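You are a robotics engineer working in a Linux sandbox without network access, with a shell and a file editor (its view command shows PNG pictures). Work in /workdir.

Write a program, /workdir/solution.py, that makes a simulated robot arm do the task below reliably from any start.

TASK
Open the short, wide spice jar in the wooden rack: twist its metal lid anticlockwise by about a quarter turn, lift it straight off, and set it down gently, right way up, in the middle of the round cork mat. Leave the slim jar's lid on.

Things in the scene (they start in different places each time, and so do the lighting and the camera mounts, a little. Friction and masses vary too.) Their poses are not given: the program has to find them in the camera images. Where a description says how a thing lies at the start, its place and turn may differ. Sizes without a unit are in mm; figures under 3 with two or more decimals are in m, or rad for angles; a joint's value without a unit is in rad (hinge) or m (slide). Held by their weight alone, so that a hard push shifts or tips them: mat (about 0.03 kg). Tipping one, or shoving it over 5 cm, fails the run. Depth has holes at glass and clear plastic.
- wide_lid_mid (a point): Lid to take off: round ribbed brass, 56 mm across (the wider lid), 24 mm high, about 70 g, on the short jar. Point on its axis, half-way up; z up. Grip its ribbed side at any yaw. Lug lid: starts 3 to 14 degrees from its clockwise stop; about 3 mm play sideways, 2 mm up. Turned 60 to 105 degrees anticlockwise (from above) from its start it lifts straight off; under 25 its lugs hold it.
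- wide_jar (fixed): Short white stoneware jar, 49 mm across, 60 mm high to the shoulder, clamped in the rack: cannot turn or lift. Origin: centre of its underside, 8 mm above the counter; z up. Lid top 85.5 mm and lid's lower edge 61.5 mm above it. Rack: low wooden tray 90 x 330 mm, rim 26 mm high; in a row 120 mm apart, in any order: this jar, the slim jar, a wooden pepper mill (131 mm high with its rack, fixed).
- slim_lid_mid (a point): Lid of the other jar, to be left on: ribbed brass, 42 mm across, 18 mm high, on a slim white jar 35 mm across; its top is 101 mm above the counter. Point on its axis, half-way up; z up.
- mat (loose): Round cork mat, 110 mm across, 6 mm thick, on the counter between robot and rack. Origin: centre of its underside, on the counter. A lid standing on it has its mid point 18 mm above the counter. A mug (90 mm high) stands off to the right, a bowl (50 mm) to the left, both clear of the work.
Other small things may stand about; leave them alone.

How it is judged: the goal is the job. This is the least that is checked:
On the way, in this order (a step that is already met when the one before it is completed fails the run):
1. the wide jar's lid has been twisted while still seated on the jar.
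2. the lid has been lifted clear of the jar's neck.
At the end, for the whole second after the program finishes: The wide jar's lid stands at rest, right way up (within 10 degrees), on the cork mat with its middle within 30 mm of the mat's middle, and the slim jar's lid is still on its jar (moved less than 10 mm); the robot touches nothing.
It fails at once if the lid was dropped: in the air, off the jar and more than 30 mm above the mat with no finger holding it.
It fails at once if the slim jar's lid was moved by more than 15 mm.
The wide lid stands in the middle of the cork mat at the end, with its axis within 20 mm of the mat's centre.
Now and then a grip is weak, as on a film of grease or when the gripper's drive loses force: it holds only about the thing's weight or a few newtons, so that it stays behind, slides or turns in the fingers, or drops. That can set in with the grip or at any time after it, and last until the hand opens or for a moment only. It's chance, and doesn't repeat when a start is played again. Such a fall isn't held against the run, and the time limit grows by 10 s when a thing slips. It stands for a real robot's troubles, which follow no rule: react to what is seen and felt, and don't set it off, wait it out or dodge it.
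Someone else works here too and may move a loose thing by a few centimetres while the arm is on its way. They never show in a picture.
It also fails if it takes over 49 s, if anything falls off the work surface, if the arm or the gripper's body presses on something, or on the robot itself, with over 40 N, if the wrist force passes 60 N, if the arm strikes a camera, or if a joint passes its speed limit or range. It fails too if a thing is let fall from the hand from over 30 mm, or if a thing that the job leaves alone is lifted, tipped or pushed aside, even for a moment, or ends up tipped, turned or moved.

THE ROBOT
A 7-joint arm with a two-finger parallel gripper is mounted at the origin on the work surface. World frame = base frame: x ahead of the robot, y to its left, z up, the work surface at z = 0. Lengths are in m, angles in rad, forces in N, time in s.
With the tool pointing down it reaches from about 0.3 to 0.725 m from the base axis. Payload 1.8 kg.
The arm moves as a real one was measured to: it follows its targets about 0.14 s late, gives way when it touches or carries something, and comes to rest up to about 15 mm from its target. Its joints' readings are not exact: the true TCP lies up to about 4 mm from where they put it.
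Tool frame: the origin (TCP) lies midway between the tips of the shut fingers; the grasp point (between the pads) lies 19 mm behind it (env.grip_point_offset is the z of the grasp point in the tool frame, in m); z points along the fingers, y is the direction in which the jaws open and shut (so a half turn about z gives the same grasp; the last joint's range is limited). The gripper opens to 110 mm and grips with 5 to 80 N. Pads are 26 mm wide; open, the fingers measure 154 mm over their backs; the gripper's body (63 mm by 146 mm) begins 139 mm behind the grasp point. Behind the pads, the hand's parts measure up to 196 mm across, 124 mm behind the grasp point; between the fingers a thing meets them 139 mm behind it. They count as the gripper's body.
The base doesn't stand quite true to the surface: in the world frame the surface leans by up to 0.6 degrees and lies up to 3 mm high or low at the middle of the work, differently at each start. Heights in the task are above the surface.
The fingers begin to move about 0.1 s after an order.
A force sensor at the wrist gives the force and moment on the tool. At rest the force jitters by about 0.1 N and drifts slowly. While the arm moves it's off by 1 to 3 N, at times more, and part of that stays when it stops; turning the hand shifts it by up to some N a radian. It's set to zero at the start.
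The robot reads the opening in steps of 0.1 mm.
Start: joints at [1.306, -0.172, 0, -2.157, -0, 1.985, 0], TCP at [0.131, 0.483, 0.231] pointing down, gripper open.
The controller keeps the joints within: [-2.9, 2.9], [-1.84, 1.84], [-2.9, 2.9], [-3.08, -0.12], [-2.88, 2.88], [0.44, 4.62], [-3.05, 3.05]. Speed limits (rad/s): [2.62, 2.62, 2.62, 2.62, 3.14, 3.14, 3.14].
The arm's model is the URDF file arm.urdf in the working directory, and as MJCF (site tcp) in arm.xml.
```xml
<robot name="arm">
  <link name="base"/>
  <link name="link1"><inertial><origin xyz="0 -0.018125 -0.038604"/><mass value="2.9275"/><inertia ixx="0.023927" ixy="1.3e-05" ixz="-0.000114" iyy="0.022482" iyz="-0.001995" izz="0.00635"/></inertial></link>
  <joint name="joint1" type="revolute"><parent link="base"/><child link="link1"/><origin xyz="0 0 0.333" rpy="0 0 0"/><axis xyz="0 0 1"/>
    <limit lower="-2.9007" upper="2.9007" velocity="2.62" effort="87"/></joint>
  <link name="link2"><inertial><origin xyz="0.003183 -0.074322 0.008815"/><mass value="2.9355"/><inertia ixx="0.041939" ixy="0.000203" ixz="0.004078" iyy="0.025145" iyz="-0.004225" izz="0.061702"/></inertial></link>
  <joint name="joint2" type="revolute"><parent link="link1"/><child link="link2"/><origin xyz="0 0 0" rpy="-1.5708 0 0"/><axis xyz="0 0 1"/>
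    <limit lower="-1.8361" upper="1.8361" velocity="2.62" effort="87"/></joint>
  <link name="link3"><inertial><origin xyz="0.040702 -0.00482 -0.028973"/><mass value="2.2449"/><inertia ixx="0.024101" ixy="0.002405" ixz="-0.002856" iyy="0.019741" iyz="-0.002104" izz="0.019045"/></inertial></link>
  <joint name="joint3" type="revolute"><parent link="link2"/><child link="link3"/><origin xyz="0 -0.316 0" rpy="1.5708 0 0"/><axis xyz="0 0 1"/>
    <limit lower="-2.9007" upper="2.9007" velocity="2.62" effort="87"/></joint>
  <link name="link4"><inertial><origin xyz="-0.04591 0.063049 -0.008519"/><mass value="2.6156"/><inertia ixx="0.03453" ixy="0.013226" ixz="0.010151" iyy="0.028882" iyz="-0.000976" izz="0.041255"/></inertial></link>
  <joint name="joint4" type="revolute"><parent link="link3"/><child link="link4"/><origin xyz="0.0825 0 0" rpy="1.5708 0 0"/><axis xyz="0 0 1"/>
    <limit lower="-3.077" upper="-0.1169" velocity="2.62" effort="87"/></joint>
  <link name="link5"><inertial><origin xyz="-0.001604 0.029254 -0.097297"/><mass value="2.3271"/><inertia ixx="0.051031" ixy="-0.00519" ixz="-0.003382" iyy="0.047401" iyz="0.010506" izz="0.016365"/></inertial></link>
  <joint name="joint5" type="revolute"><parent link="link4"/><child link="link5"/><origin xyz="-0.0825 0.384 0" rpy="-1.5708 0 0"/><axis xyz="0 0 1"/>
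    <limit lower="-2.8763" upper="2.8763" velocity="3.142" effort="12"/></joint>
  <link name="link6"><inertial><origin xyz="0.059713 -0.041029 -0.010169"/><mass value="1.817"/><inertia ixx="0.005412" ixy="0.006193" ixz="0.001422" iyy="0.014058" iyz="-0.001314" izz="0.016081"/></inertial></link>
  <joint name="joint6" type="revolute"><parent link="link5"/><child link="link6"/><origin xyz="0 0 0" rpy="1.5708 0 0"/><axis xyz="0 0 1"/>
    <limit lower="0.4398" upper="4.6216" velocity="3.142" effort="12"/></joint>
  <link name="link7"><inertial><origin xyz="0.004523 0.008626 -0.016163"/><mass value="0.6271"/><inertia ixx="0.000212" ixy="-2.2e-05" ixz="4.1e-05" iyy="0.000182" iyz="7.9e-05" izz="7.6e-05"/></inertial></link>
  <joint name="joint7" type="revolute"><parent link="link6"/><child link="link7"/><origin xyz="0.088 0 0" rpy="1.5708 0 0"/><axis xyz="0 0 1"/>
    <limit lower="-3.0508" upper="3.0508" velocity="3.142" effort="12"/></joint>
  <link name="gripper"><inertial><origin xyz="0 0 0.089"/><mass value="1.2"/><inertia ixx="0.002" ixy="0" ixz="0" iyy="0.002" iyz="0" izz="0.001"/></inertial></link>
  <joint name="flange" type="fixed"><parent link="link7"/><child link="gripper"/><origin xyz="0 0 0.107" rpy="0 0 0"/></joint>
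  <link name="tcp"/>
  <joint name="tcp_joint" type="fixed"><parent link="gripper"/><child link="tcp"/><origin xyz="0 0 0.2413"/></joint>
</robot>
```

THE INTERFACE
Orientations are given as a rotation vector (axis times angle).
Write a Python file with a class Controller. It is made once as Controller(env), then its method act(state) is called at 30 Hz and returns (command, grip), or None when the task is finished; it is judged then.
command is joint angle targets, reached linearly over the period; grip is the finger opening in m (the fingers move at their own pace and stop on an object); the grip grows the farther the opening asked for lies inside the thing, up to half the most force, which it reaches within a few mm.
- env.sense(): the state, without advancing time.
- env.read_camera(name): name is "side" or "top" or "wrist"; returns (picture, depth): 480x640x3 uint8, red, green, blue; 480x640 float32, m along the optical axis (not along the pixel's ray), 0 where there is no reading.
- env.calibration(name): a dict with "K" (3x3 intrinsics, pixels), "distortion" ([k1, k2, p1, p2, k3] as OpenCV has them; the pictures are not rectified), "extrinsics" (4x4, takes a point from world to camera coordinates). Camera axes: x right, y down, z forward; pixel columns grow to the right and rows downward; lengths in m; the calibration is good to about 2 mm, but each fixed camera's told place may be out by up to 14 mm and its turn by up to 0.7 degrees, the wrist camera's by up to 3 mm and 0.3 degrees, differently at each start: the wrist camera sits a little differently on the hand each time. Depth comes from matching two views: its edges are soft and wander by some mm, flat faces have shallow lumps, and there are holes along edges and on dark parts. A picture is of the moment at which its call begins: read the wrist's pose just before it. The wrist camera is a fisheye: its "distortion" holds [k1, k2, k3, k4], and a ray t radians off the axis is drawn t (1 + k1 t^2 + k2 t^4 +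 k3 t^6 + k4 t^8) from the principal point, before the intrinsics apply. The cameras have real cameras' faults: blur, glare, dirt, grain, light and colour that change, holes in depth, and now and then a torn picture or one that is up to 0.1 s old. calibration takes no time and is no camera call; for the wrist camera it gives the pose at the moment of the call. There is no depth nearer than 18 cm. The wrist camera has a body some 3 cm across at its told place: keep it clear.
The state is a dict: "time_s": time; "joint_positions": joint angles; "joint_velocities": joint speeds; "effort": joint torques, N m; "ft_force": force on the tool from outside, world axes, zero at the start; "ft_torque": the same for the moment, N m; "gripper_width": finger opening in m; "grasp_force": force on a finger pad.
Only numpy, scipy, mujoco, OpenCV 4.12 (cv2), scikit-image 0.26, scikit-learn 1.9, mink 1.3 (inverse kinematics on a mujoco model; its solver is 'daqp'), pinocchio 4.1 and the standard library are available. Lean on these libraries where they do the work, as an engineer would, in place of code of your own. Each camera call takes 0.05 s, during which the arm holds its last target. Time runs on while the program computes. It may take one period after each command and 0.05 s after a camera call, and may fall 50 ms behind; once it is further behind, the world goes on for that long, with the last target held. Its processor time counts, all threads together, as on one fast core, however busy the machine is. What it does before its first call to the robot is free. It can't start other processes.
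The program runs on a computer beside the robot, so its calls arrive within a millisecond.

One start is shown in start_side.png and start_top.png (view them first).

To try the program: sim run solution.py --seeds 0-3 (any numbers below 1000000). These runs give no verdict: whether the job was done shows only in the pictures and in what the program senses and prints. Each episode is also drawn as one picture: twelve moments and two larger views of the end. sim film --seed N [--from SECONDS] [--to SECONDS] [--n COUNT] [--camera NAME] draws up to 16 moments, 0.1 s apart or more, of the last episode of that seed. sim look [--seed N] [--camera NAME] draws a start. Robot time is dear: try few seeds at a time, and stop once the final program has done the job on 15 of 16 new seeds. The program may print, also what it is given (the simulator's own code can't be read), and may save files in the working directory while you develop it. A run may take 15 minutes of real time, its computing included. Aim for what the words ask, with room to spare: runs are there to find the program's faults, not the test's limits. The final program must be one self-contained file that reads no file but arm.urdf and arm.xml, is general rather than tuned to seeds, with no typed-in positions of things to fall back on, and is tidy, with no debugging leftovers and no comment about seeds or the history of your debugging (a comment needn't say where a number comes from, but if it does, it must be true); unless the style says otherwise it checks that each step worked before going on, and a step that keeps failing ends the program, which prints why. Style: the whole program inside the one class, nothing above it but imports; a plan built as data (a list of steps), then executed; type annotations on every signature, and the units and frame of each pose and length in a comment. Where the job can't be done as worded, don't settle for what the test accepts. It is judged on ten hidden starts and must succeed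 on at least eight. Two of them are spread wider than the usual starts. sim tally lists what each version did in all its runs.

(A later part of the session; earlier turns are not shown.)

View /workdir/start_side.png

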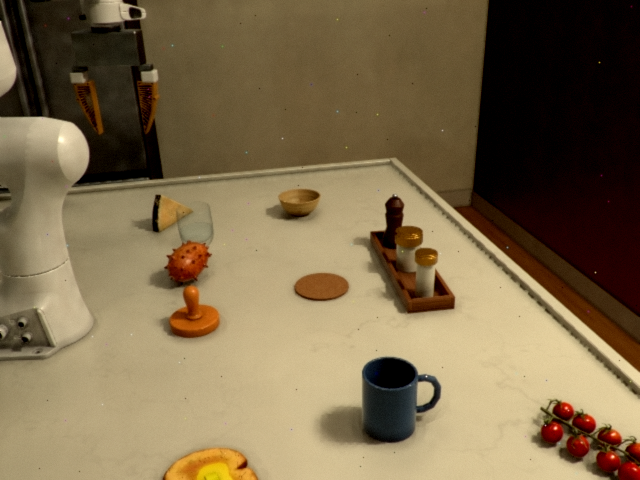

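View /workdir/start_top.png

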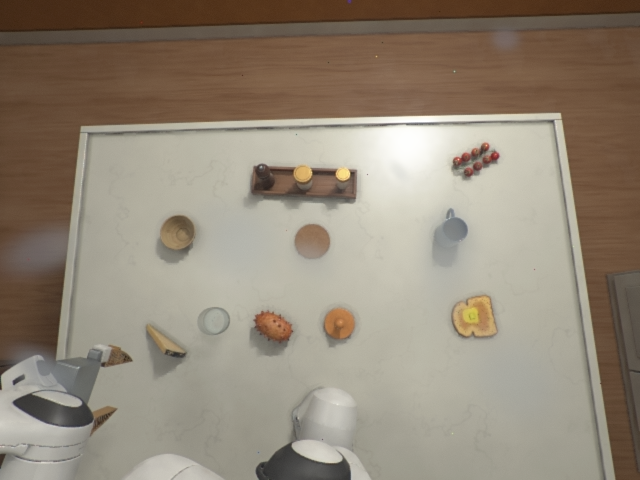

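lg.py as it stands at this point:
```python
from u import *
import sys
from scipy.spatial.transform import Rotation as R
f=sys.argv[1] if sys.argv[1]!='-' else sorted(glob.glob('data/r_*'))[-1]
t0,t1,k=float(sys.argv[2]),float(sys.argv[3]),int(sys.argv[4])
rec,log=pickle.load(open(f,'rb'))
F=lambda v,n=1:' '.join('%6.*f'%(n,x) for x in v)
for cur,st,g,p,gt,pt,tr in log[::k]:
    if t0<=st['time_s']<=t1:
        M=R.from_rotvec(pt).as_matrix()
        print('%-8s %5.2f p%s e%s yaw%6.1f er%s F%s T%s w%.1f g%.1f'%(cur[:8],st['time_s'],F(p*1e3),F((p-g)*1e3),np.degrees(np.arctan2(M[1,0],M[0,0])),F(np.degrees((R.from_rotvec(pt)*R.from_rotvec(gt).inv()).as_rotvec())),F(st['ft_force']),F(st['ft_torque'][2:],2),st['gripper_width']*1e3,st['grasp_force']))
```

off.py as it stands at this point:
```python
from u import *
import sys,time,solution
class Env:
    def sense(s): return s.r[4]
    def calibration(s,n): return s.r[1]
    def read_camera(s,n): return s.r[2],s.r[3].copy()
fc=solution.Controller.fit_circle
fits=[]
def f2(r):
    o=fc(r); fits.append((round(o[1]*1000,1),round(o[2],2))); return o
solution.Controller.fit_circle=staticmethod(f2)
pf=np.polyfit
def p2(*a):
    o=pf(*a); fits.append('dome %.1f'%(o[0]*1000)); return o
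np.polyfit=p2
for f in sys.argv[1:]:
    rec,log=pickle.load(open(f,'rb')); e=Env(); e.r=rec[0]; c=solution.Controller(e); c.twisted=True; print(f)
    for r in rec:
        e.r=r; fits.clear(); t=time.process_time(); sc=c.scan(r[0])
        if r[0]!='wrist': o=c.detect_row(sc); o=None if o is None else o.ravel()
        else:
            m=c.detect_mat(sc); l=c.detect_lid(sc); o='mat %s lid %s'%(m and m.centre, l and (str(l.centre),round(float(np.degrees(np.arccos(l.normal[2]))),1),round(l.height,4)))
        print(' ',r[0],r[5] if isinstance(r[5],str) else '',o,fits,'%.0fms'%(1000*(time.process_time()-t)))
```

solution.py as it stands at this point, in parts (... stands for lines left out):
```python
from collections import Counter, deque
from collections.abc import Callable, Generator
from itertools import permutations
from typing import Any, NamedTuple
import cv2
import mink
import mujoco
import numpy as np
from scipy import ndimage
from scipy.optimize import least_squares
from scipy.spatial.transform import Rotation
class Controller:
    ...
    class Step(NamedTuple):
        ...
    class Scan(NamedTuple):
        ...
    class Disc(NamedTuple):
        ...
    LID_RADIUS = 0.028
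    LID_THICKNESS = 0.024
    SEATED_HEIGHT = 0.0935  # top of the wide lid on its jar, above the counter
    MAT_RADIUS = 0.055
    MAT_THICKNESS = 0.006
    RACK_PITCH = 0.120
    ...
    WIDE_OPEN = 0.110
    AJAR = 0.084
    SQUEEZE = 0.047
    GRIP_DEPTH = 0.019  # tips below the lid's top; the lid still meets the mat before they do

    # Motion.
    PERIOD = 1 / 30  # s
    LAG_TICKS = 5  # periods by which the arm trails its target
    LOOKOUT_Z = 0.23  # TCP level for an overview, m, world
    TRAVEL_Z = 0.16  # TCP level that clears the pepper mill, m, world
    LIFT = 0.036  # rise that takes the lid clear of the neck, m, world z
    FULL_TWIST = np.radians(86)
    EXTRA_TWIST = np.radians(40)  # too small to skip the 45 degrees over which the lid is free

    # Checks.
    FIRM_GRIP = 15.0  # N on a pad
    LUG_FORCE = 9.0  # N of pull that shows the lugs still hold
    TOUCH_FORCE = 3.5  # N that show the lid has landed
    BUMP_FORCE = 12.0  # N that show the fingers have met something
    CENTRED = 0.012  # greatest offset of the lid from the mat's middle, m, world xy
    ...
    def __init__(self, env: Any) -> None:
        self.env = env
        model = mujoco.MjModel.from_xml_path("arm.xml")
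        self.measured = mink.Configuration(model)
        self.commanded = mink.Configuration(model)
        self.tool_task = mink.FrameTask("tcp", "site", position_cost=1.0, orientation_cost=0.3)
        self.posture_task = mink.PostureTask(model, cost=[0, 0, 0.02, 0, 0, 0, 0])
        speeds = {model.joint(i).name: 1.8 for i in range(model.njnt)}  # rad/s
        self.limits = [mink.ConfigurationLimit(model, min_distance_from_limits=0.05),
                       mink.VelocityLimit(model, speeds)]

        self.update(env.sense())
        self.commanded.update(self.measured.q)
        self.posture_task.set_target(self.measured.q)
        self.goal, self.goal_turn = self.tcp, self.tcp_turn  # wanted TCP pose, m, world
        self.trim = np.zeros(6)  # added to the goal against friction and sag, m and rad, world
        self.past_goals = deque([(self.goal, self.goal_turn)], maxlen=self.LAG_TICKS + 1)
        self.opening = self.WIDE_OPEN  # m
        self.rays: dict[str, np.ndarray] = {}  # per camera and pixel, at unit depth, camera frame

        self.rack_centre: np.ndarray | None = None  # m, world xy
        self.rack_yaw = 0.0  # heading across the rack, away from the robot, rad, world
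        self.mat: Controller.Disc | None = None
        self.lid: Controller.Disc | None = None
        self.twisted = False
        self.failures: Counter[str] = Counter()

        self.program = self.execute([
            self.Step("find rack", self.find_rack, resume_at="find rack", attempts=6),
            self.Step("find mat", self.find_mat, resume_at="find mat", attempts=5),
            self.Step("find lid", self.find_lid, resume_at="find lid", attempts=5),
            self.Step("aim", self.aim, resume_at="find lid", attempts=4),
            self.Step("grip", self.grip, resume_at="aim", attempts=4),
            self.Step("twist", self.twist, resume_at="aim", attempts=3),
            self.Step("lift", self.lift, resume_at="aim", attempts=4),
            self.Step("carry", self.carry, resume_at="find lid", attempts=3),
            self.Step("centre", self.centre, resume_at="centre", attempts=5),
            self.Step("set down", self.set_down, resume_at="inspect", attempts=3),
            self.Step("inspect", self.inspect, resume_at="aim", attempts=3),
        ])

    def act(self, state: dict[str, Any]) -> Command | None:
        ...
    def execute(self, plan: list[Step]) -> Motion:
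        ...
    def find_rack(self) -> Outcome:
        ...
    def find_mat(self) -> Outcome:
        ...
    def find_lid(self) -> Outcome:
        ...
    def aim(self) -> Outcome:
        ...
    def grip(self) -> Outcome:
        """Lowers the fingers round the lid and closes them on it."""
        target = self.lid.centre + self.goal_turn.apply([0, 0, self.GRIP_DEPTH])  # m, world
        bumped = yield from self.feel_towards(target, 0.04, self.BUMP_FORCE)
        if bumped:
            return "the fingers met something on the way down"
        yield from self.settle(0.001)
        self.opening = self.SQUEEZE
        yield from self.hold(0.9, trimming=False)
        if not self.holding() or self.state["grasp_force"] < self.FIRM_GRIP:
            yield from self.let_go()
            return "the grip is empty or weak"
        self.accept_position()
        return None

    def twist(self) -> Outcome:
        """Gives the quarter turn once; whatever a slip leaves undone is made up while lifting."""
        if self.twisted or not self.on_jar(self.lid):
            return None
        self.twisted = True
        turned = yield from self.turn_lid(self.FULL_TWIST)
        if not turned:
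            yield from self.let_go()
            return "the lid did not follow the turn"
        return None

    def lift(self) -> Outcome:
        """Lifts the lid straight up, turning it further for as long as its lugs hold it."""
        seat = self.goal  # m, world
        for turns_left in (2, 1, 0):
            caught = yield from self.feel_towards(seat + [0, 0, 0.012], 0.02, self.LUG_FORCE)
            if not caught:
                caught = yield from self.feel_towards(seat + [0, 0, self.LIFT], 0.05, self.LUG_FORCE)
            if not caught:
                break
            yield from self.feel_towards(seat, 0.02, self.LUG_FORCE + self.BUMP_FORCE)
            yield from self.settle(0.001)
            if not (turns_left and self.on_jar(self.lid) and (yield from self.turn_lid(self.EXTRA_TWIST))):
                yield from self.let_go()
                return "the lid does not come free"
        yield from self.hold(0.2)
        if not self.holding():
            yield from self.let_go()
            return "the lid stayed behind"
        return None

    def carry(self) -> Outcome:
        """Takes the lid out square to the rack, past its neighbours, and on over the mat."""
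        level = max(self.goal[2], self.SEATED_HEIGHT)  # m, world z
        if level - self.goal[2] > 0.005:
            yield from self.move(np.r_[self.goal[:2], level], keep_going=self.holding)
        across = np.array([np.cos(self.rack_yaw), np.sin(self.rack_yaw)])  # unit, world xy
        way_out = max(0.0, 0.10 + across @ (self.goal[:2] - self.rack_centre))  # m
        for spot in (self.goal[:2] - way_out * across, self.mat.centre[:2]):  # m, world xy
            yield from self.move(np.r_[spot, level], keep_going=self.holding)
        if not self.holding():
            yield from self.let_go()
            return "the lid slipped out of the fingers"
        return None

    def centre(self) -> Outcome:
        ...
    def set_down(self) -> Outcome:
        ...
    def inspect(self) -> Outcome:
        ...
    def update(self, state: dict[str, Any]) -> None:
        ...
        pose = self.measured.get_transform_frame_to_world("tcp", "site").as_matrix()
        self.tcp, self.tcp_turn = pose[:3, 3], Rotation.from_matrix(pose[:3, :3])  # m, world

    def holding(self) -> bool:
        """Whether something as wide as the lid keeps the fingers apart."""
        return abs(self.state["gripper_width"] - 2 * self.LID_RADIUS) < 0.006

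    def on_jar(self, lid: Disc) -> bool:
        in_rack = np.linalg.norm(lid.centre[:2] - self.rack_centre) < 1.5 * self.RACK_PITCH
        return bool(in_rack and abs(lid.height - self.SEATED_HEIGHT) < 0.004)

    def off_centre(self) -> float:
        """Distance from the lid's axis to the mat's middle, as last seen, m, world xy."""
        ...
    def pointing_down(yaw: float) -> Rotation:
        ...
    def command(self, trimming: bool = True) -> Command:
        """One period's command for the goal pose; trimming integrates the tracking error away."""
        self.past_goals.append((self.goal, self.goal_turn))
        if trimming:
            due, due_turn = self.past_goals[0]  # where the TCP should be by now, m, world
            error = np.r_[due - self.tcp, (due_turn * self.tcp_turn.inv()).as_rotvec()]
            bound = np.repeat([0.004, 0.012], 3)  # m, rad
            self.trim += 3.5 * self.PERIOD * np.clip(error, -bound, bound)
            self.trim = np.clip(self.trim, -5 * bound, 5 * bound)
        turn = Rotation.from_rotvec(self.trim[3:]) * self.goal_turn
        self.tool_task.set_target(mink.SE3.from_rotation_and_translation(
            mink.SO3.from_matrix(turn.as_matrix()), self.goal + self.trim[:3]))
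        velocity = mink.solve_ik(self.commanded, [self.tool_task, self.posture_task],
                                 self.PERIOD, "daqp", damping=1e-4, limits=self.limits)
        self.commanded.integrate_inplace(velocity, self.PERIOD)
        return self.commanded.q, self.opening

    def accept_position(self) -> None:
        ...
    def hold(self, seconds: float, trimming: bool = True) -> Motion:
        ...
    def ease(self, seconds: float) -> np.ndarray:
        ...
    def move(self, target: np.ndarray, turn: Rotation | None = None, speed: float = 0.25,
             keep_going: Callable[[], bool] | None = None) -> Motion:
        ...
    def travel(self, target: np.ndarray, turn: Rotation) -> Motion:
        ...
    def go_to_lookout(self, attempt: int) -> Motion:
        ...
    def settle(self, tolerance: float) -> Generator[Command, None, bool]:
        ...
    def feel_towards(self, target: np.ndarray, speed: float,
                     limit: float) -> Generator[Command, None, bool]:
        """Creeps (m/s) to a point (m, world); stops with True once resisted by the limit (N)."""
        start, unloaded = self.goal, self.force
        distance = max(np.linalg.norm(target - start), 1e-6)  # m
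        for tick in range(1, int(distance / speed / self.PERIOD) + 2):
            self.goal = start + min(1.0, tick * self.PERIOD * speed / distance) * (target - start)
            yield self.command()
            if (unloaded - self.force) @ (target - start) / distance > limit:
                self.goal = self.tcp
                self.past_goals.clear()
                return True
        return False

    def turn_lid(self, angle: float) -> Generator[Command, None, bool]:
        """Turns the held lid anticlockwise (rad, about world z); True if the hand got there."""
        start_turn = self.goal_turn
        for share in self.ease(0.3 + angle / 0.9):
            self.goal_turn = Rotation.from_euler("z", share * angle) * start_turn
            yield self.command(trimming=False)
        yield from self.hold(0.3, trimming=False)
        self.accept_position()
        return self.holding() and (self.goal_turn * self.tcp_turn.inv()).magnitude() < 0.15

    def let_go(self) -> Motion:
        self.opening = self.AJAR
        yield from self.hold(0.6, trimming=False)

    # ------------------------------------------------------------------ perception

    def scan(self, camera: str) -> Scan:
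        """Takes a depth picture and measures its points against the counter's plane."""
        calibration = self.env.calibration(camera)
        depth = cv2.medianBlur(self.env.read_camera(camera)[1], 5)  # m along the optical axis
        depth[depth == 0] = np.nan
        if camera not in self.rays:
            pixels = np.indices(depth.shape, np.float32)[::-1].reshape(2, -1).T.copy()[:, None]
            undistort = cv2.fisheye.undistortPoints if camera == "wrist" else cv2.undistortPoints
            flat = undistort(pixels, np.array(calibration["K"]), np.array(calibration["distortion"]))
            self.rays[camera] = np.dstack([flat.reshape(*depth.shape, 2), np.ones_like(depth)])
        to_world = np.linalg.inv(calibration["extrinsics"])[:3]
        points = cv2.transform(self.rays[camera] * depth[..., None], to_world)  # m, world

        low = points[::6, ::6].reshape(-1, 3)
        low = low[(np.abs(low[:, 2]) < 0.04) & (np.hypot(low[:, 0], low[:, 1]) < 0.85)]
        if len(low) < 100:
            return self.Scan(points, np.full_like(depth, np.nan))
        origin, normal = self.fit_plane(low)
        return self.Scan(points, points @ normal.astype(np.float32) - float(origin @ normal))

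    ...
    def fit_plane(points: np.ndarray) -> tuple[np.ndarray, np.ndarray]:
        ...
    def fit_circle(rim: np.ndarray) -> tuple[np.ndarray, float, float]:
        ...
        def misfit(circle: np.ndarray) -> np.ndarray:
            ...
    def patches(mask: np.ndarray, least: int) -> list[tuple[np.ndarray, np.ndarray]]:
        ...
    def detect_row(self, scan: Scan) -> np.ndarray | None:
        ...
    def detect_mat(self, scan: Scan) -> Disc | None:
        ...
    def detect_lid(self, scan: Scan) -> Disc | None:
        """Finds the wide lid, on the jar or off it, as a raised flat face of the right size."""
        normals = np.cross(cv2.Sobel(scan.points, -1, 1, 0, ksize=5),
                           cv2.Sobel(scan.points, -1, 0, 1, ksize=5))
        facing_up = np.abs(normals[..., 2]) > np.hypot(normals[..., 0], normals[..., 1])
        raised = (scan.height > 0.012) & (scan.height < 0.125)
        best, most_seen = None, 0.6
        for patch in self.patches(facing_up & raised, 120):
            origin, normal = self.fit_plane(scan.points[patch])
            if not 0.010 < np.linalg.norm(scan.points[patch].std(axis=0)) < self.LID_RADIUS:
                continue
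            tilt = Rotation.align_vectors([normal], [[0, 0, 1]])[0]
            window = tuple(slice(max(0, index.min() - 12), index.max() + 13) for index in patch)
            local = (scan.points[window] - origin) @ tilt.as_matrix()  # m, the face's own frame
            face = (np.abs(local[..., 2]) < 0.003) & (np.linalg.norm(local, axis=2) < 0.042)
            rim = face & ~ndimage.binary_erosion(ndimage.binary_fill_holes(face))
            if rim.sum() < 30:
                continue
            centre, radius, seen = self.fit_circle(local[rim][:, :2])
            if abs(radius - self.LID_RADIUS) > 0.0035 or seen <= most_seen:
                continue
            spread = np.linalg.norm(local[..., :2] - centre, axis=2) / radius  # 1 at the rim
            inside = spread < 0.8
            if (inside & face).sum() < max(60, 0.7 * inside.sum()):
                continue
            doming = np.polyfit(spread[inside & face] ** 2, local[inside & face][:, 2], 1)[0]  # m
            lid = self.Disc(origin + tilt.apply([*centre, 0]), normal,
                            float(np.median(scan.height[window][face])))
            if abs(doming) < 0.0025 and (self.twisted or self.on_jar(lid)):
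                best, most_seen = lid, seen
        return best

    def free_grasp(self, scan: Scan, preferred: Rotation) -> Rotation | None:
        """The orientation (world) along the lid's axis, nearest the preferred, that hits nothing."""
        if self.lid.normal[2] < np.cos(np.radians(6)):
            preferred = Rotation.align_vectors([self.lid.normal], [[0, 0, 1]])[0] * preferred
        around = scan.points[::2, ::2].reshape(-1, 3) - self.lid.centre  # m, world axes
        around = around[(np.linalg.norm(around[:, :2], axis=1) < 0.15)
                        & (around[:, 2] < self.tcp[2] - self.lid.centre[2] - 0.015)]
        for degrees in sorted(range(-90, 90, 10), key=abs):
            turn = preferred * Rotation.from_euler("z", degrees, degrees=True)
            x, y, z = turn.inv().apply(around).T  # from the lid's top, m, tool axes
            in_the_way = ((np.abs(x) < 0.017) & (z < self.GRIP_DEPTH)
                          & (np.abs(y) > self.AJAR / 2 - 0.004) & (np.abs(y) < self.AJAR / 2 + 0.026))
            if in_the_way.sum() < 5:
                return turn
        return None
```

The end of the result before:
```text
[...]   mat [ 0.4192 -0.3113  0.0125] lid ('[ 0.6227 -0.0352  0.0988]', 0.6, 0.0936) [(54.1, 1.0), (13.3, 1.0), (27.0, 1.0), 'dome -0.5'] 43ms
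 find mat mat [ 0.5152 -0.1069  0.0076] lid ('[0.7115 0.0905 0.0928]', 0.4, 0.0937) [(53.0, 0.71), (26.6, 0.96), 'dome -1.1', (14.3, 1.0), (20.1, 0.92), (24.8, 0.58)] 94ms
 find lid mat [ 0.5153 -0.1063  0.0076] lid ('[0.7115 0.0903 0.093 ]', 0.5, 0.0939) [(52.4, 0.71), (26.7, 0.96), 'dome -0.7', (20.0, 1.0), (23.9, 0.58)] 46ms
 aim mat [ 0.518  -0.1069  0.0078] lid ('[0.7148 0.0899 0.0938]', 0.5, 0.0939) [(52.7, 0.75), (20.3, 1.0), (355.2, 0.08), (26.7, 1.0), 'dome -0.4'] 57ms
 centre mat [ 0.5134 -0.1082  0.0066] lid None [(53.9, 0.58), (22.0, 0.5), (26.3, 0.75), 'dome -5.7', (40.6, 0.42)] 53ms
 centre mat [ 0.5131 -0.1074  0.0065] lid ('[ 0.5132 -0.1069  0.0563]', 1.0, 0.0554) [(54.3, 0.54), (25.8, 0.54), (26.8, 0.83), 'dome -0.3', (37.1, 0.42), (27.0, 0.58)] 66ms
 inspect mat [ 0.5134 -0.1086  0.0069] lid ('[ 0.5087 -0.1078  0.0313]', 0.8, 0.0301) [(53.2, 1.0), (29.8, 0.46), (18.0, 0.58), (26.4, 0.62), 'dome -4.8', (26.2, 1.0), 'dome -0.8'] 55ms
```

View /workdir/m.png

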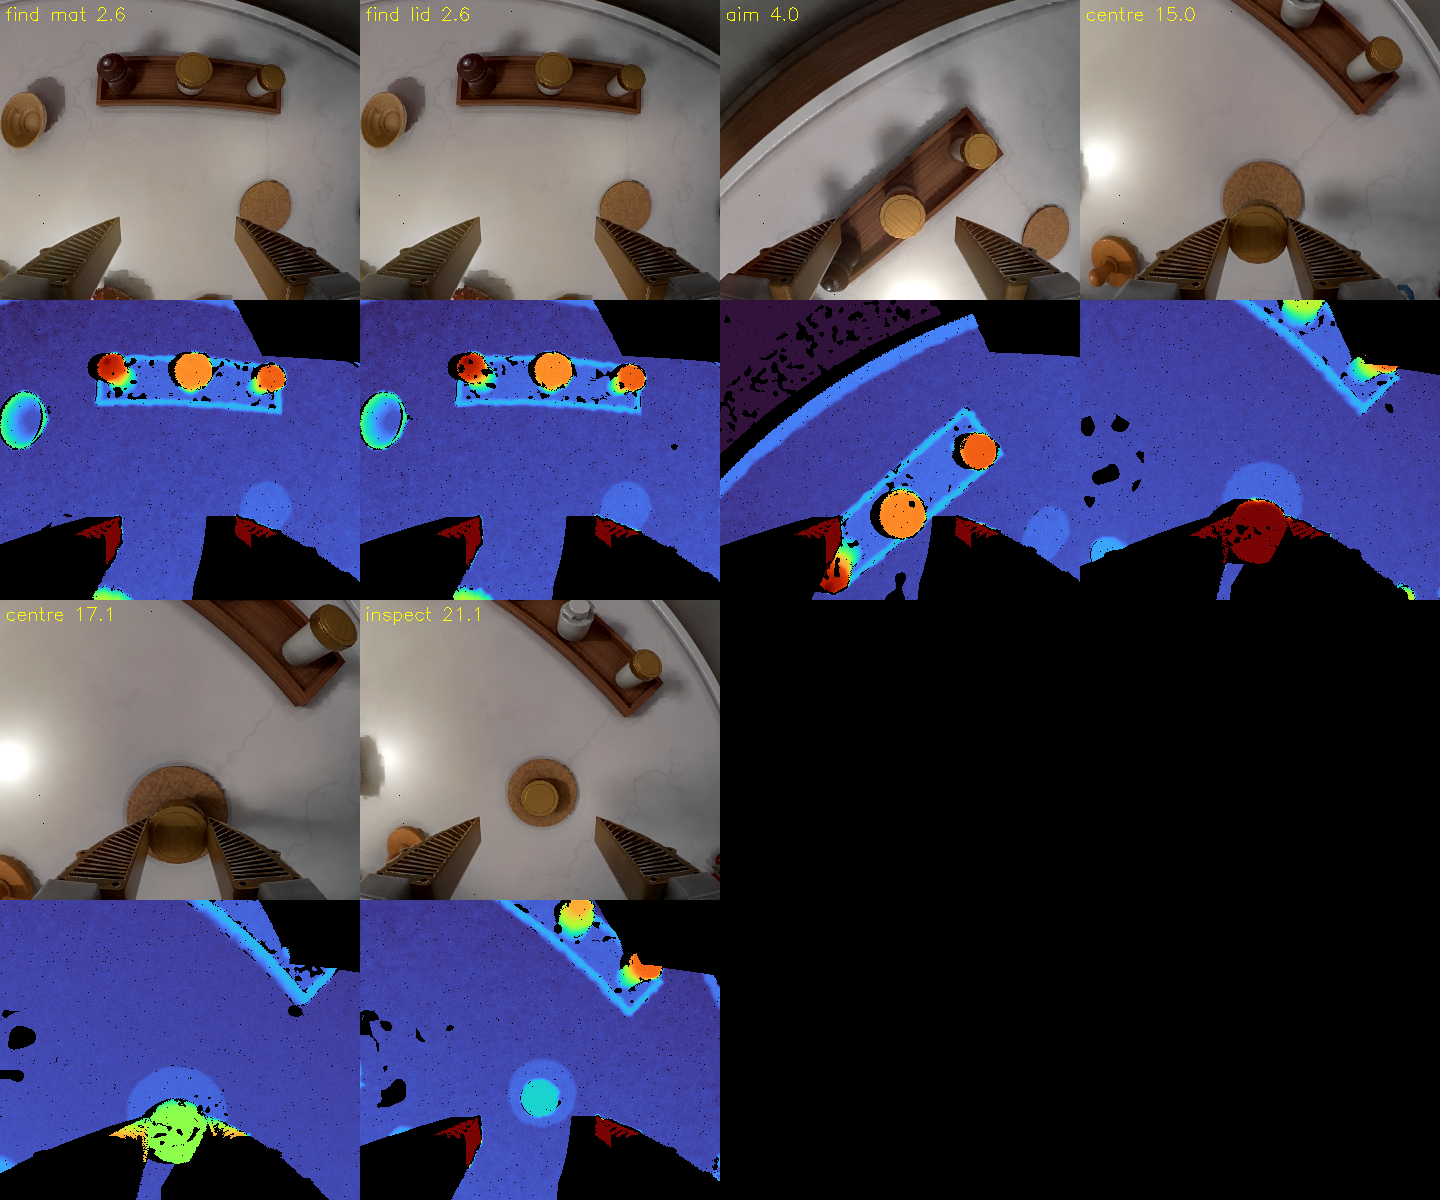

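```bash
cd /workdir; python - <<'E'
s=open('solution.py').read()
def rep(a,b):
    global s
    assert s.count(a)==1,(a,s.count(a)); s=s.replace(a,b)
def span(a,b,t):
    global s
    i=s.index(a); j=s.index(b,i); s=s[:i]+t+s[j:]
span("    def twist(self)","    def carry(self)",'''    def twist(self) -> Outcome:
        """Turns the lid by what is due: a quarter turn at first, a little more if it was caught."""
        if not self.twist_due or not self.on_jar(self.lid):
            return None
        turned = yield from self.turn_lid()
        if not turned:
            yield from self.let_go()
            return "the grip or the wrist gave way during the turn"
        return None

    def unseat(self) -> Outcome:
        """Eases the lid up past its lugs, turning it further if a slip left it short."""
        while (yield from self.feel_towards(self.seat + [0, 0, self.LUG_LIFT], 0.02, self.LUG_FORCE)):
            yield from self.move(self.seat, speed=0.02)
            yield from self.settle(0.001)
            self.twist_due = self.EXTRA_TWIST
            swung = (self.goal_turn * self.pointing_down(self.rack_yaw).inv()).as_rotvec()[2]  # rad
            may_turn = self.on_jar(self.lid) and swung + self.twist_due < np.pi / 2
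            if not (may_turn and (yield from self.turn_lid())):
                yield from self.let_go()
                return "the lugs still hold the lid"
        return (yield from self.confirm_lifted())

    def lift(self) -> Outcome:
        """Lifts the lid straight up until it is clear of the neck."""
        caught = yield from self.feel_towards(self.seat + [0, 0, self.LIFT], 0.045, self.LUG_FORCE)
        if caught:
            yield from self.put_back()
            return "the lid caught on the way up"
        return (yield from self.confirm_lifted())

''')
rep('''            self.Step("lift", self.lift, resume_at="aim", attempts=4),
''','''            self.Step("unseat", self.unseat, resume_at="aim", attempts=4),
            self.Step("lift", self.lift, resume_at="aim", attempts=3),
''')
rep('self.inspect, resume_at="aim"','self.inspect, resume_at="find lid"')
rep("    LIFT = 0.036 ","    LUG_LIFT = 0.012  # rise that takes the lid past its lugs, m, world z\n    LIFT = 0.036 ")
rep("    CENTRED =","    SLIDE = 0.004  # farthest the lid may have slid down the fingers, m, world z\n    CENTRED =")
rep("        self.twisted = False\n","        self.seat: np.ndarray | None = None  # TCP when it last gripped the lid, m, world\n        self.twist_due = self.FULL_TWIST  # rad, anticlockwise about world z\n")
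rep("(self.twisted or self.on_jar(lid))","(self.seat is not None or self.on_jar(lid))")
rep('''        yield from self.hold(0.9, trimming=False)
        if not self.holding() or self.state["grasp_force"] < self.FIRM_GRIP:''','''        yield from self.hold(0.6, trimming=False)
        if not self.holding_firmly():''')
rep('''        self.accept_position()
        return None
''','''        self.accept_position()
        self.seat = self.tcp
        return None
''')
rep('''    def on_jar(''','''    def holding_firmly(self) -> bool:
        return self.holding() and self.state["grasp_force"] > self.FIRM_GRIP

    def on_jar(''')
rep('''        if trimming:
            due, due_turn = self.past_goals[0]  # where the TCP should be by now, m, world
''','''        due, due_turn = self.past_goals[0]  # where the TCP should be by now, m, world
        slow = (np.linalg.norm(self.goal - due) < 0.009
                and np.abs(self.state["joint_velocities"]).max() < 0.2)
        if trimming and slow:
''')
rep("trimming integrates the tracking error away","when slow, the trim integrates the error")
rep("self.trim += 3.5 *","self.trim += 3.0 *")
rep("for tick in range(1, int(distance / speed / self.PERIOD) + 2):","for tick in range(1, int(distance / speed / self.PERIOD) + self.LAG_TICKS + 2):")
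span("    def turn_lid(","    def let_go",'''    def turn_lid(self) -> Generator[Command, None, bool]:
        """Gives the held lid the twist that is due; True if the hand got there, still holding."""
        start_turn, angle = self.goal_turn, self.twist_due
        self.twist_due = 0.0
        for share in self.ease(0.3 + angle / 0.9):
            self.goal_turn = Rotation.from_euler("z", share * angle) * start_turn
            yield self.command(trimming=False)
        yield from self.hold(0.3, trimming=False)
        self.accept_position()
        return self.holding_firmly() and (self.goal_turn * self.tcp_turn.inv()).magnitude() < 0.15

    def confirm_lifted(self) -> Outcome:
        """Checks by feel and by sight that the lid rose with the hand; puts it back if not."""
        if self.holding_firmly() and self.measure_slide(self.scan("wrist", frames=1)) < self.SLIDE:
            return None
        yield from self.put_back()
        return "the lid slipped in the fingers"

    def put_back(self) -> Motion:
        """Lowers the lid, if it is still held, to where it was gripped, and lets go."""
        if self.holding():
            yield from self.feel_towards(self.seat, 0.025, self.LUG_FORCE)
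        yield from self.let_go()

''')
span("    def scan(self","        depth[depth == 0]",'''    def scan(self, camera: str, frames: int = 3) -> Scan:
        """Takes depth pictures, filling each other's holes, and measures against the counter."""
        calibration = self.env.calibration(camera)
        depth = self.env.read_camera(camera)[1]  # m along the optical axis
        for _ in range(frames - 1):
            depth = np.where(depth > 0, depth, self.env.read_camera(camera)[1])
        depth = cv2.medianBlur(depth, 5)
''')
rep("    def free_grasp",'''    def measure_slide(self, scan: Scan) -> float:
        """How much less the lid is seen to have risen than the hand since the grip, m, world z."""
        expected = self.lid.centre + self.tcp - self.seat  # middle of the lid's top, m, world
        offsets = scan.points[::2, ::2].reshape(-1, 3) - expected  # m, world axes
        top = offsets[(np.hypot(offsets[:, 0], offsets[:, 1]) < 0.6 * self.LID_RADIUS)
                      & (np.abs(offsets[:, 2]) < self.LIFT)]
        return -float(np.median(top[:, 2])) if len(top) > 10 else 0.0

    def free_grasp''')
open('solution.py','w').write(s)
E
sed -i 's/c.twisted=True/c.seat=np.zeros(3)/' off.py
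cat solution.py dbg_tail.py > dbg.py; sim run dbg.py --seeds 2-5; python lg.py - 3 49 6
```

```text
seed 2: ran (22.23 s, 0.12 s of it while the program computed)
  peaks (forces smoothed over 0.04 s; joint_speed as a share of its limit): {'wrist_N': 5.77, 'joint_speed': 0.43}; upsets: ['mat was moved 19 mm at 13.2 s']
  printed:
    Done: the lid stands 1.9 mm from the mat's middle.
    find rack@0.0 find mat@0.0 find lid@2.6 aim@2.6 grip@6.6 twist@8.7 unseat@11.0 lift@11.8 carry@12.6 centre@14.0 set down@16.5 inspect@18.7
    data/r_1799188223593.pkl
seed 3: ran (28.68 s, 0.05 s of it while the program computed)
  peaks (forces smoothed over 0.04 s; joint_speed as a share of its limit): {'wrist_N': 5.59, 'joint_speed': 0.45}; upsets: ['mat was moved 25 mm at 1.7 s']
  printed:
    9.4 s: 'grip' failed: the grip is empty or weak.
    Done: the lid stands 1.3 mm from the mat's middle.
    find rack@0.0 find mat@0.0 find lid@2.9 aim@2.9 grip@6.6 aim@9.4 grip@12.7 twist@14.9 unseat@17.2 lift@18.0 carry@18.8 centre@20.5 set down@23.0 inspect@25.2
    data/r_1799188229861.pkl
seed 4: ran (21.72 s)
  peaks (forces smoothed over 0.04 s; joint_speed as a share of its limit): {'wrist_N': 5.77, 'joint_speed': 0.42}
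  printed:
    Done: the lid stands 0.6 mm from the mat's middle.
    find rack@0.0 find mat@0.0 find lid@2.6 aim@2.6 grip@6.2 twist@8.4 unseat@10.7 lift@11.5 carry@12.2 centre@13.6 set down@16.1 inspect@18.3
    data/r_1799188224187.pkl
seed 5: ran (22.82 s)
  peaks (forces smoothed over 0.04 s; joint_speed as a share of its limit): {'wrist_N': 5.49, 'joint_speed': 0.46}
  printed:
    Done: the lid stands 4.8 mm from the mat's middle.
    find rack@0.0 find mat@0.0 find lid@2.3 aim@2.3 grip@6.0 twist@8.1 unseat@10.4 lift@11.2 carry@12.0 centre@14.2 set down@16.7 inspect@19.4
    data/r_1799188234208.pkl
seed 2 drawn, picture: /workdir/pics/film_9_2.png
seed 3 drawn, picture: /workdir/pics/film_9_3.png
seed 4 drawn, picture: /workdir/pics/film_9_4.png
seed 5 drawn, picture: /workdir/pics/film_9_5.png
4 run
aim       3.05 p 473.3  165.6  224.2 e -59.0  -26.9   25.6 yaw -15.0 er   0.3   -0.9    9.9 F   0.3   -2.0   -0.6 T -0.04 w110.0 g0.0
aim       3.25 p 529.0  190.8  207.0 e -64.9  -31.5   29.5 yaw -27.0 er   0.3   -1.0   10.9 F   0.8   -1.0    2.7 T -0.05 w110.0 g0.0
aim       3.45 p 593.1  221.1  181.1 e -42.9  -21.6   18.1 yaw -39.0 er   0.3   -1.0    7.8 F   0.6   -1.6    0.2 T -0.07 w110.0 g0.0
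aim       3.65 p 635.4  241.5  158.1 e  -9.4   -5.4   -1.9 yaw -46.4 er   0.1   -0.5    2.2 F   3.0    0.5   -1.9 T -0.08 w110.0 g0.0
aim       3.85 p 648.6  247.2  152.0 e   3.8    0.2   -8.0 yaw -48.3 er   0.0   -0.2    0.3 F   2.0   -1.8   -0.9 T -0.07 w110.0 g0.0
aim       4.20 p 649.8  247.6  158.7 e   5.0    0.7   -0.0 yaw -48.7 er  -0.0   -0.2   -0.1 F   1.5   -1.7    0.1 T -0.08 w110.0 g0.0
aim       4.40 p 649.5  247.5  158.4 e   4.9    1.1   17.0 yaw -48.7 er  -0.0   -0.1   -0.1 F   2.3   -1.6    0.8 T -0.08 w86.9 g0.0
aim       4.60 p 646.6  246.4  147.3 e   2.3    0.6   30.1 yaw -48.7 er  -0.2    0.2   -0.1 F   2.0   -1.4    0.8 T -0.09 w84.1 g0.0
aim       4.80 p 645.3  245.9  122.0 e   1.2    0.4   16.0 yaw -48.7 er  -0.2    0.4   -0.1 F   1.0   -1.4   -1.5 T -0.08 w83.9 g0.0
aim       5.00 p 644.8  245.7  107.7 e   0.6    0.2    1.6 yaw -48.7 er  -0.3    0.5   -0.1 F   1.4   -1.2   -0.7 T -0.07 w83.9 g0.0
aim       5.20 p 646.8  246.4  106.8 e   2.6    1.0    0.8 yaw -48.7 er  -0.2    0.2   -0.1 F   1.6   -1.3    0.4 T -0.06 w83.9 g0.0
aim       5.40 p 647.6  246.7  105.7 e   3.4    1.3   -0.4 yaw -48.7 er  -0.1   -0.0   -0.1 F   1.8   -1.5   -0.4 T -0.08 w83.9 g0.0
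aim       5.60 p 646.9  246.5  103.8 e   2.7    1.0   -2.3 yaw -48.7 er  -0.1   -0.0   -0.1 F   2.2   -1.9   -0.4 T -0.10 w83.9 g0.0
aim       5.80 p 645.7  246.0  104.0 e   1.5    0.6   -2.0 yaw -48.7 er  -0.1   -0.0   -0.1 F   1.8   -2.0    0.0 T -0.09 w83.9 g0.0
grip      6.00 p 644.7  245.6  106.0 e   0.5    0.1    1.3 yaw -48.7 er  -0.1   -0.1   -0.1 F   1.8   -1.5    0.2 T -0.09 w83.9 g0.0
grip      6.20 p 643.9  245.3  105.1 e  -0.3   -0.1    8.4 yaw -48.7 er  -0.1   -0.1   -0.1 F   1.4   -1.7    0.2 T -0.08 w83.9 g0.0
grip      6.40 p 641.8  244.5   98.6 e  -2.3   -0.9    9.9 yaw -48.7 er  -0.1   -0.1   -0.1 F   1.6   -1.2   -0.3 T -0.07 w83.9 g0.0
grip      6.60 p 639.7  243.7   91.5 e  -4.5   -1.8   10.8 yaw -48.7 er  -0.1   -0.0   -0.1 F   1.6   -1.4   -0.3 T -0.09 w83.9 g0.0
grip      6.80 p 640.3  243.9   82.9 e  -3.8   -1.5    7.8 yaw -48.7 er  -0.1   -0.1   -0.1 F   1.4   -1.9    0.0 T -0.09 w83.9 g0.0
grip      7.00 p 641.1  244.2   73.8 e  -3.1   -1.3   -1.2 yaw -48.7 er  -0.1    0.0   -0.1 F   1.9   -1.3   -0.6 T -0.07 w83.9 g0.0
grip      7.20 p 641.2  244.2   71.9 e  -3.0   -1.2   -3.1 yaw -48.7 er  -0.1    0.1   -0.1 F   1.5   -1.5    0.1 T -0.07 w83.9 g0.0
grip      7.40 p 642.4  244.7   73.1 e  -1.8   -0.8   -1.9 yaw -48.7 er  -0.1   -0.1   -0.1 F   1.7   -2.2    0.0 T -0.08 w83.9 g0.0
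grip      7.60 p 644.4  245.5   75.1 e   0.2    0.0    0.1 yaw -48.7 er   0.0   -0.3   -0.1 F   1.6   -1.6   -0.3 T -0.07 w83.9 g0.0
grip      7.80 p 645.0  245.7   75.8 e   0.8    0.3    0.7 yaw -48.7 er   0.0   -0.4   -0.1 F   1.3   -1.5   -0.3 T -0.08 w53.4 g40.0
grip      8.00 p 645.0  245.7   75.8 e   0.8    0.3    0.7 yaw -48.7 er   0.0   -0.4   -0.1 F   1.4   -1.6   -0.3 T -0.07 w53.4 g40.0
twist     8.20 p 645.0  245.7   75.7 e  -0.0   -0.0   -0.0 yaw -48.7 er   0.0   -0.4   -0.7 F   1.3   -1.6   -0.3 T -0.07 w53.4 g40.0
twist     8.40 p 645.0  245.7   75.8 e   0.0    0.0    0.0 yaw -47.8 er   0.1   -0.4   -3.9 F   1.9   -1.5   -0.7 T -0.10 w53.4 g40.0
twist     8.60 p 645.0  245.7   75.8 e   0.0   -0.0    0.0 yaw -43.1 er   0.1   -0.4   -7.1 F   1.7   -0.7    0.3 T -0.08 w53.3 g19.7
twist     8.80 p 645.0  245.7   75.8 e   0.0    0.0    0.0 yaw -34.9 er   0.1   -0.4   -9.8 F   2.2   -0.7    0.3 T -0.06 w53.3 g19.6
twist     9.00 p 645.0  245.7   75.8 e   0.0    0.0    0.0 yaw -23.8 er   0.1   -0.4  -11.5 F   1.3   -1.3    0.2 T -0.05 w53.3 g19.6
twist     9.20 p 645.0  245.7   75.8 e   0.0    0.0    0.0 yaw -11.0 er   0.1   -0.4  -12.2 F   1.6   -1.1    0.1 T -0.06 w53.3 g19.6
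twist     9.40 p 645.1  245.7   75.9 e   0.1    0.0    0.1 yaw   2.2 er   0.1   -0.4  -11.7 F   2.7    0.4   -1.3 T -0.05 w53.3 g19.6
twist     9.60 p 645.3  246.4   76.3 e   0.3    0.7    0.5 yaw  14.7 er   0.1   -0.4  -10.2 F   1.9    0.4    0.2 T -0.03 w53.3 g19.6
twist     9.80 p 645.4  246.9   76.5 e   0.4    1.2    0.7 yaw  25.1 er   0.1   -0.4   -7.7 F   1.7    0.8   -0.5 T -0.03 w53.3 g19.6
twist    10.00 p 645.3  247.4   76.5 e   0.3    1.7    0.8 yaw  32.4 er   0.2   -0.5   -4.5 F   0.7    1.6   -0.1 T -0.02 w53.2 g19.6
twist    10.20 p 645.2  247.7   76.5 e   0.1    2.0    0.8 yaw  36.0 er   0.2   -0.4   -1.4 F   0.7    1.7   -0.4 T -0.02 w53.2 g19.6
twist    10.40 p 645.1  247.8   76.5 e   0.1    2.1    0.8 yaw  36.7 er   0.2   -0.4   -0.7 F   0.7    1.5   -0.4 T -0.01 w53.2 g19.6
unseat   10.60 p 645.2  247.8   76.6 e   0.1    0.8   -3.8 yaw  36.9 er   0.2   -0.5   -0.5 F   0.4    1.5   -1.1 T -0.02 w53.2 g19.6
unseat   10.80 p 645.1  247.8   78.4 e   0.1    1.5   -6.0 yaw  37.3 er   0.1   -0.3   -0.2 F   0.7    1.6   -0.9 T -0.02 w53.2 g19.6
unseat   11.00 p 645.2  247.8   82.9 e   0.2    2.1   -4.9 yaw  37.4 er   0.0   -0.1    0.0 F   0.6    0.8   -0.9 T -0.00 w53.2 g19.6
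lift     11.20 p 645.8  247.8   86.2 e   0.8    2.1   -3.1 yaw  37.5 er  -0.0    0.0    0.1 F   0.6    1.0   -0.9 T -0.01 w53.2 g19.6
lift     11.45 p 646.0  247.5   87.9 e   1.0    1.8  -10.3 yaw  37.5 er  -0.1    0.1    0.1 F   0.3    0.6   -0.9 T -0.01 w53.2 g19.6
lift     11.65 p 649.5  245.9   95.3 e   4.5    0.2  -12.0 yaw  37.4 er  -0.1   -0.1   -0.0 F   1.7    0.4   -0.5 T -0.01 w53.2 g19.6
lift     11.85 p 648.7  243.8  107.0 e   3.7   -1.9   -4.8 yaw  37.4 er  -0.2   -0.1   -0.0 F   1.0   -0.6   -0.0 T -0.01 w53.2 g19.6
carry    12.10 p 647.7  243.4  115.5 e   8.9   -2.9    3.7 yaw  37.4 er  -0.2   -0.2   -0.0 F   1.0   -0.0   -0.4 T -0.00 w53.2 g19.6
carry    12.30 p 641.1  243.5  113.6 e  43.4   -6.8    1.8 yaw  37.6 er  -0.2    0.2    0.1 F   1.7    0.2   -0.5 T -0.00 w53.2 g19.6
carry    12.50 p 608.6  249.5  111.0 e  55.8   -5.2   -0.7 yaw  38.6 er  -0.2    0.6    1.2 F   1.8   -0.4   -0.8 T  0.00 w53.2 g19.6
carry    12.70 p 562.9  257.1  114.3 e  21.5    2.8    2.5 yaw  39.1 er  -0.4    0.9    1.7 F  -0.5    0.8   -1.1 T -0.01 w53.2 g19.6
carry    12.90 p 542.8  252.4  117.6 e   8.3   19.0    5.9 yaw  39.1 er  -0.4    0.9    1.7 F   0.2    0.7   -1.0 T -0.01 w53.2 g19.6
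carry    13.10 p 536.8  230.6  114.9 e  16.4   40.1    3.1 yaw  38.0 er  -0.5    0.9    0.6 F   0.7    2.3   -1.4 T -0.01 w53.2 g19.6
carry    13.30 p 526.8  184.0  112.3 e  25.5   51.5    0.6 yaw  37.7 er  -0.5    1.2    0.3 F   0.6    1.9   -1.4 T -0.01 w53.2 g19.6
carry    13.50 p 508.9  120.5  113.6 e  28.7   51.9    1.8 yaw  37.6 er  -0.4    1.5    0.2 F   1.3    0.1   -0.4 T -0.01 w53.2 g19.6
carry    13.70 p 485.3   53.9  115.4 e  24.8   44.9    3.7 yaw  37.5 er  -0.1    1.7    0.1 F   1.0   -0.3   -1.4 T -0.02 w53.2 g19.6
carry    13.90 p 462.2   -4.8  116.3 e  16.8   32.2    4.5 yaw  37.4 er   0.2    1.8    0.0 F   1.1   -0.4   -0.7 T  0.01 w53.2 g19.6
carry    14.10 p 444.9  -47.2  116.5 e   7.7   14.7    4.7 yaw  37.4 er   0.4    1.7   -0.0 F  -0.5    0.0   -0.5 T -0.02 w53.2 g19.6
centre   14.30 p 436.4  -67.6  116.4 e   0.3   -2.5    4.7 yaw  37.3 er   0.5    1.6   -0.1 F   0.9   -1.2   -0.9 T -0.00 w53.2 g19.6
centre   14.50 p 436.3  -67.0  114.8 e   0.2   -1.9    3.0 yaw  37.6 er   0.4    1.3    0.2 F   0.9   -0.3   -0.4 T  0.00 w53.2 g19.6
centre   14.85 p 436.5  -63.7  110.9 e   0.5    1.0    9.1 yaw  38.1 er   0.3    0.8    0.7 F   0.9   -0.4    0.1 T -0.01 w53.2 g19.6
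centre   15.05 p 436.0  -63.6  103.3 e   0.2    0.3   26.3 yaw  38.1 er   0.1    0.1    0.7 F   0.9    0.4    0.3 T -0.00 w53.2 g19.6
centre   15.25 p 432.2  -63.1   83.5 e  -3.4   -0.2   33.7 yaw  38.1 er   0.0   -0.5    0.6 F  -0.2   -0.1    0.3 T -0.01 w53.2 g19.6
centre   15.45 p 429.7  -62.6   56.3 e  -5.7   -0.3   22.6 yaw  38.1 er   0.0   -0.4    0.7 F   0.7   -0.4   -1.1 T  0.00 w53.2 g19.6
centre   15.65 p 428.8  -62.4   38.8 e  -6.6   -0.1    6.1 yaw  38.1 er   0.0    0.0    0.7 F   1.2   -0.7   -1.3 T -0.00 w53.2 g19.6
centre   15.85 p 429.3  -62.5   36.1 e  -6.1   -0.2    3.4 yaw  38.1 er   0.0   -0.0    0.7 F   1.2   -0.3   -0.5 T -0.01 w53.2 g19.6
centre   16.05 p 430.6  -62.6   36.3 e  -4.8   -0.3    3.7 yaw  37.9 er   0.0   -0.2    0.5 F   0.7   -0.2   -0.6 T -0.00 w53.2 g19.6
centre   16.25 p 431.0  -62.3   34.7 e  -4.4    0.0    2.0 yaw  37.6 er   0.0   -0.2    0.2 F   0.8   -0.6   -0.9 T  0.00 w53.2 g19.6
centre   16.45 p 432.2  -62.2   32.7 e  -3.2    0.1    0.0 yaw  37.4 er   0.0   -0.1    0.0 F   1.3   -0.3   -0.7 T  0.01 w53.2 g19.6
centre   16.65 p 435.1  -62.4   32.0 e  -0.3   -0.1   -0.7 yaw  37.4 er   0.0   -0.1   -0.0 F   0.8    0.2   -0.4 T -0.02 w53.2 g19.6
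set down 17.00 p 436.7  -62.5   31.8 e   1.2   -0.4    2.1 yaw  37.4 er   0.0   -0.1   -0.0 F   0.8   -0.2   -0.0 T  0.00 w53.2 g19.6
set down 17.20 p 436.0  -62.3   30.0 e   0.4   -0.3    3.9 yaw  37.4 er   0.0    0.1   -0.0 F   0.9   -0.1   -0.5 T -0.01 w53.2 g19.6
set down 17.40 p 436.4  -62.2   26.4 e   0.7   -0.4    3.9 yaw  37.4 er   0.0    0.1   -0.0 F   0.5   -0.1   -0.3 T -0.01 w53.2 g19.6
set down 17.60 p 436.9  -62.1   22.0 e   1.0   -0.5    3.1 yaw  37.4 er   0.0    0.1   -0.0 F   0.7   -0.3   -0.8 T  0.00 w53.2 g19.6
set down 17.80 p 437.3  -61.9   18.2 e   1.3   -0.5    2.9 yaw  37.4 er   0.0    0.1   -0.0 F   0.8   -0.3   -0.9 T  0.00 w53.2 g19.6
set down 18.00 p 437.8  -61.8   14.9 e   1.7   -0.6    3.3 yaw  37.4 er   0.0    0.1   -0.0 F   1.2   -0.2   -0.9 T  0.00 w53.2 g19.6
set down 18.20 p 438.2  -61.7   11.7 e   2.0   -0.6    3.6 yaw  37.4 er   0.0    0.0   -0.0 F   0.5   -0.5   -0.0 T  0.01 w53.2 g19.6
set down 18.40 p 438.5  -61.5    8.5 e   2.2   -0.6    4.0 yaw  37.4 er  -0.0   -0.0   -0.0 F   0.3   -0.0    1.8 T -0.01 w53.3 g19.6
set down 18.60 p 438.6  -61.3    6.9 e   2.2   -0.7    6.0 yaw  37.4 er  -0.0   -0.2   -0.0 F   1.2   -0.0    2.1 T -0.02 w53.4 g19.6
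set down 18.80 p 438.7  -61.3    3.7 e   0.1    0.0   -0.5 yaw  37.4 er  -0.1   -0.3   -0.0 F  -0.0   -0.2    6.3 T  0.02 w53.7 g20.7
set down 19.00 p 440.2  -61.5    4.0 e   1.5   -0.2   -0.1 yaw  37.4 er  -0.1   -0.6   -0.0 F   1.5   -1.3    3.6 T  0.01 w80.1 g1.8
set down 19.20 p 440.2  -61.5    4.0 e   1.5   -0.2   -0.2 yaw  37.4 er  -0.1   -0.6   -0.0 F   1.2   -1.1    3.4 T -0.01 w83.9 g1.6
inspect  19.40 p 440.2  -61.5    4.0 e   1.5   -0.2   -1.2 yaw  37.4 er  -0.1   -0.6   -0.0 F   1.3   -1.2    3.4 T -0.00 w83.9 g1.6
inspect  19.60 p 440.4  -61.5    4.2 e   1.7   -0.2  -14.7 yaw  37.4 er  -0.1   -0.6   -0.0 F   1.1   -1.0    2.7 T  0.00 w83.9 g1.3
inspect  19.80 p 438.1  -61.2    8.5 e  -0.5    0.1  -32.8 yaw  37.4 er   0.0    0.2   -0.0 F   1.4    0.3   -0.7 T -0.01 w83.9 g0.0
inspect  20.00 p 438.4  -61.2   27.1 e  -0.2    0.2  -32.1 yaw  37.4 er   0.1    0.6   -0.0 F   1.2   -0.6    0.2 T -0.01 w83.9 g0.0
inspect  20.20 p 439.9  -61.3   47.9 e   1.2    0.0  -18.2 yaw  37.4 er   0.0    0.2   -0.0 F   0.8   -0.5    0.8 T  0.00 w83.9 g0.0
inspect  20.40 p 437.9  -61.0   59.0 e  -0.8    0.3  -44.2 yaw  37.4 er   0.1    0.4   -0.0 F   1.2   -0.1   -1.2 T  0.00 w107.0 g0.0
inspect  20.60 p 437.3  -60.9   91.4 e  -1.4    0.4  -57.3 yaw  37.4 er   0.2    1.1   -0.0 F   1.1    0.3   -1.0 T  0.01 w110.0 g0.0
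inspect  20.80 p 440.9  -61.3  139.8 e   2.2    0.0  -20.2 yaw  37.4 er   0.1    0.4   -0.0 F  -0.1   -0.7    1.2 T  0.01 w110.0 g0.0
inspect  21.00 p 440.6  -61.2  156.6 e   2.0    0.1   -3.4 yaw  37.4 er   0.0   -0.3    0.0 F   0.6   -0.3    1.0 T  0.00 w110.0 g0.0
inspect  21.20 p 438.6  -60.9  156.0 e  -0.1    0.4   -4.0 yaw  37.4 er   0.1    0.0    0.0 F   1.4   -0.7    0.4 T  0.00 w110.0 g0.0
```

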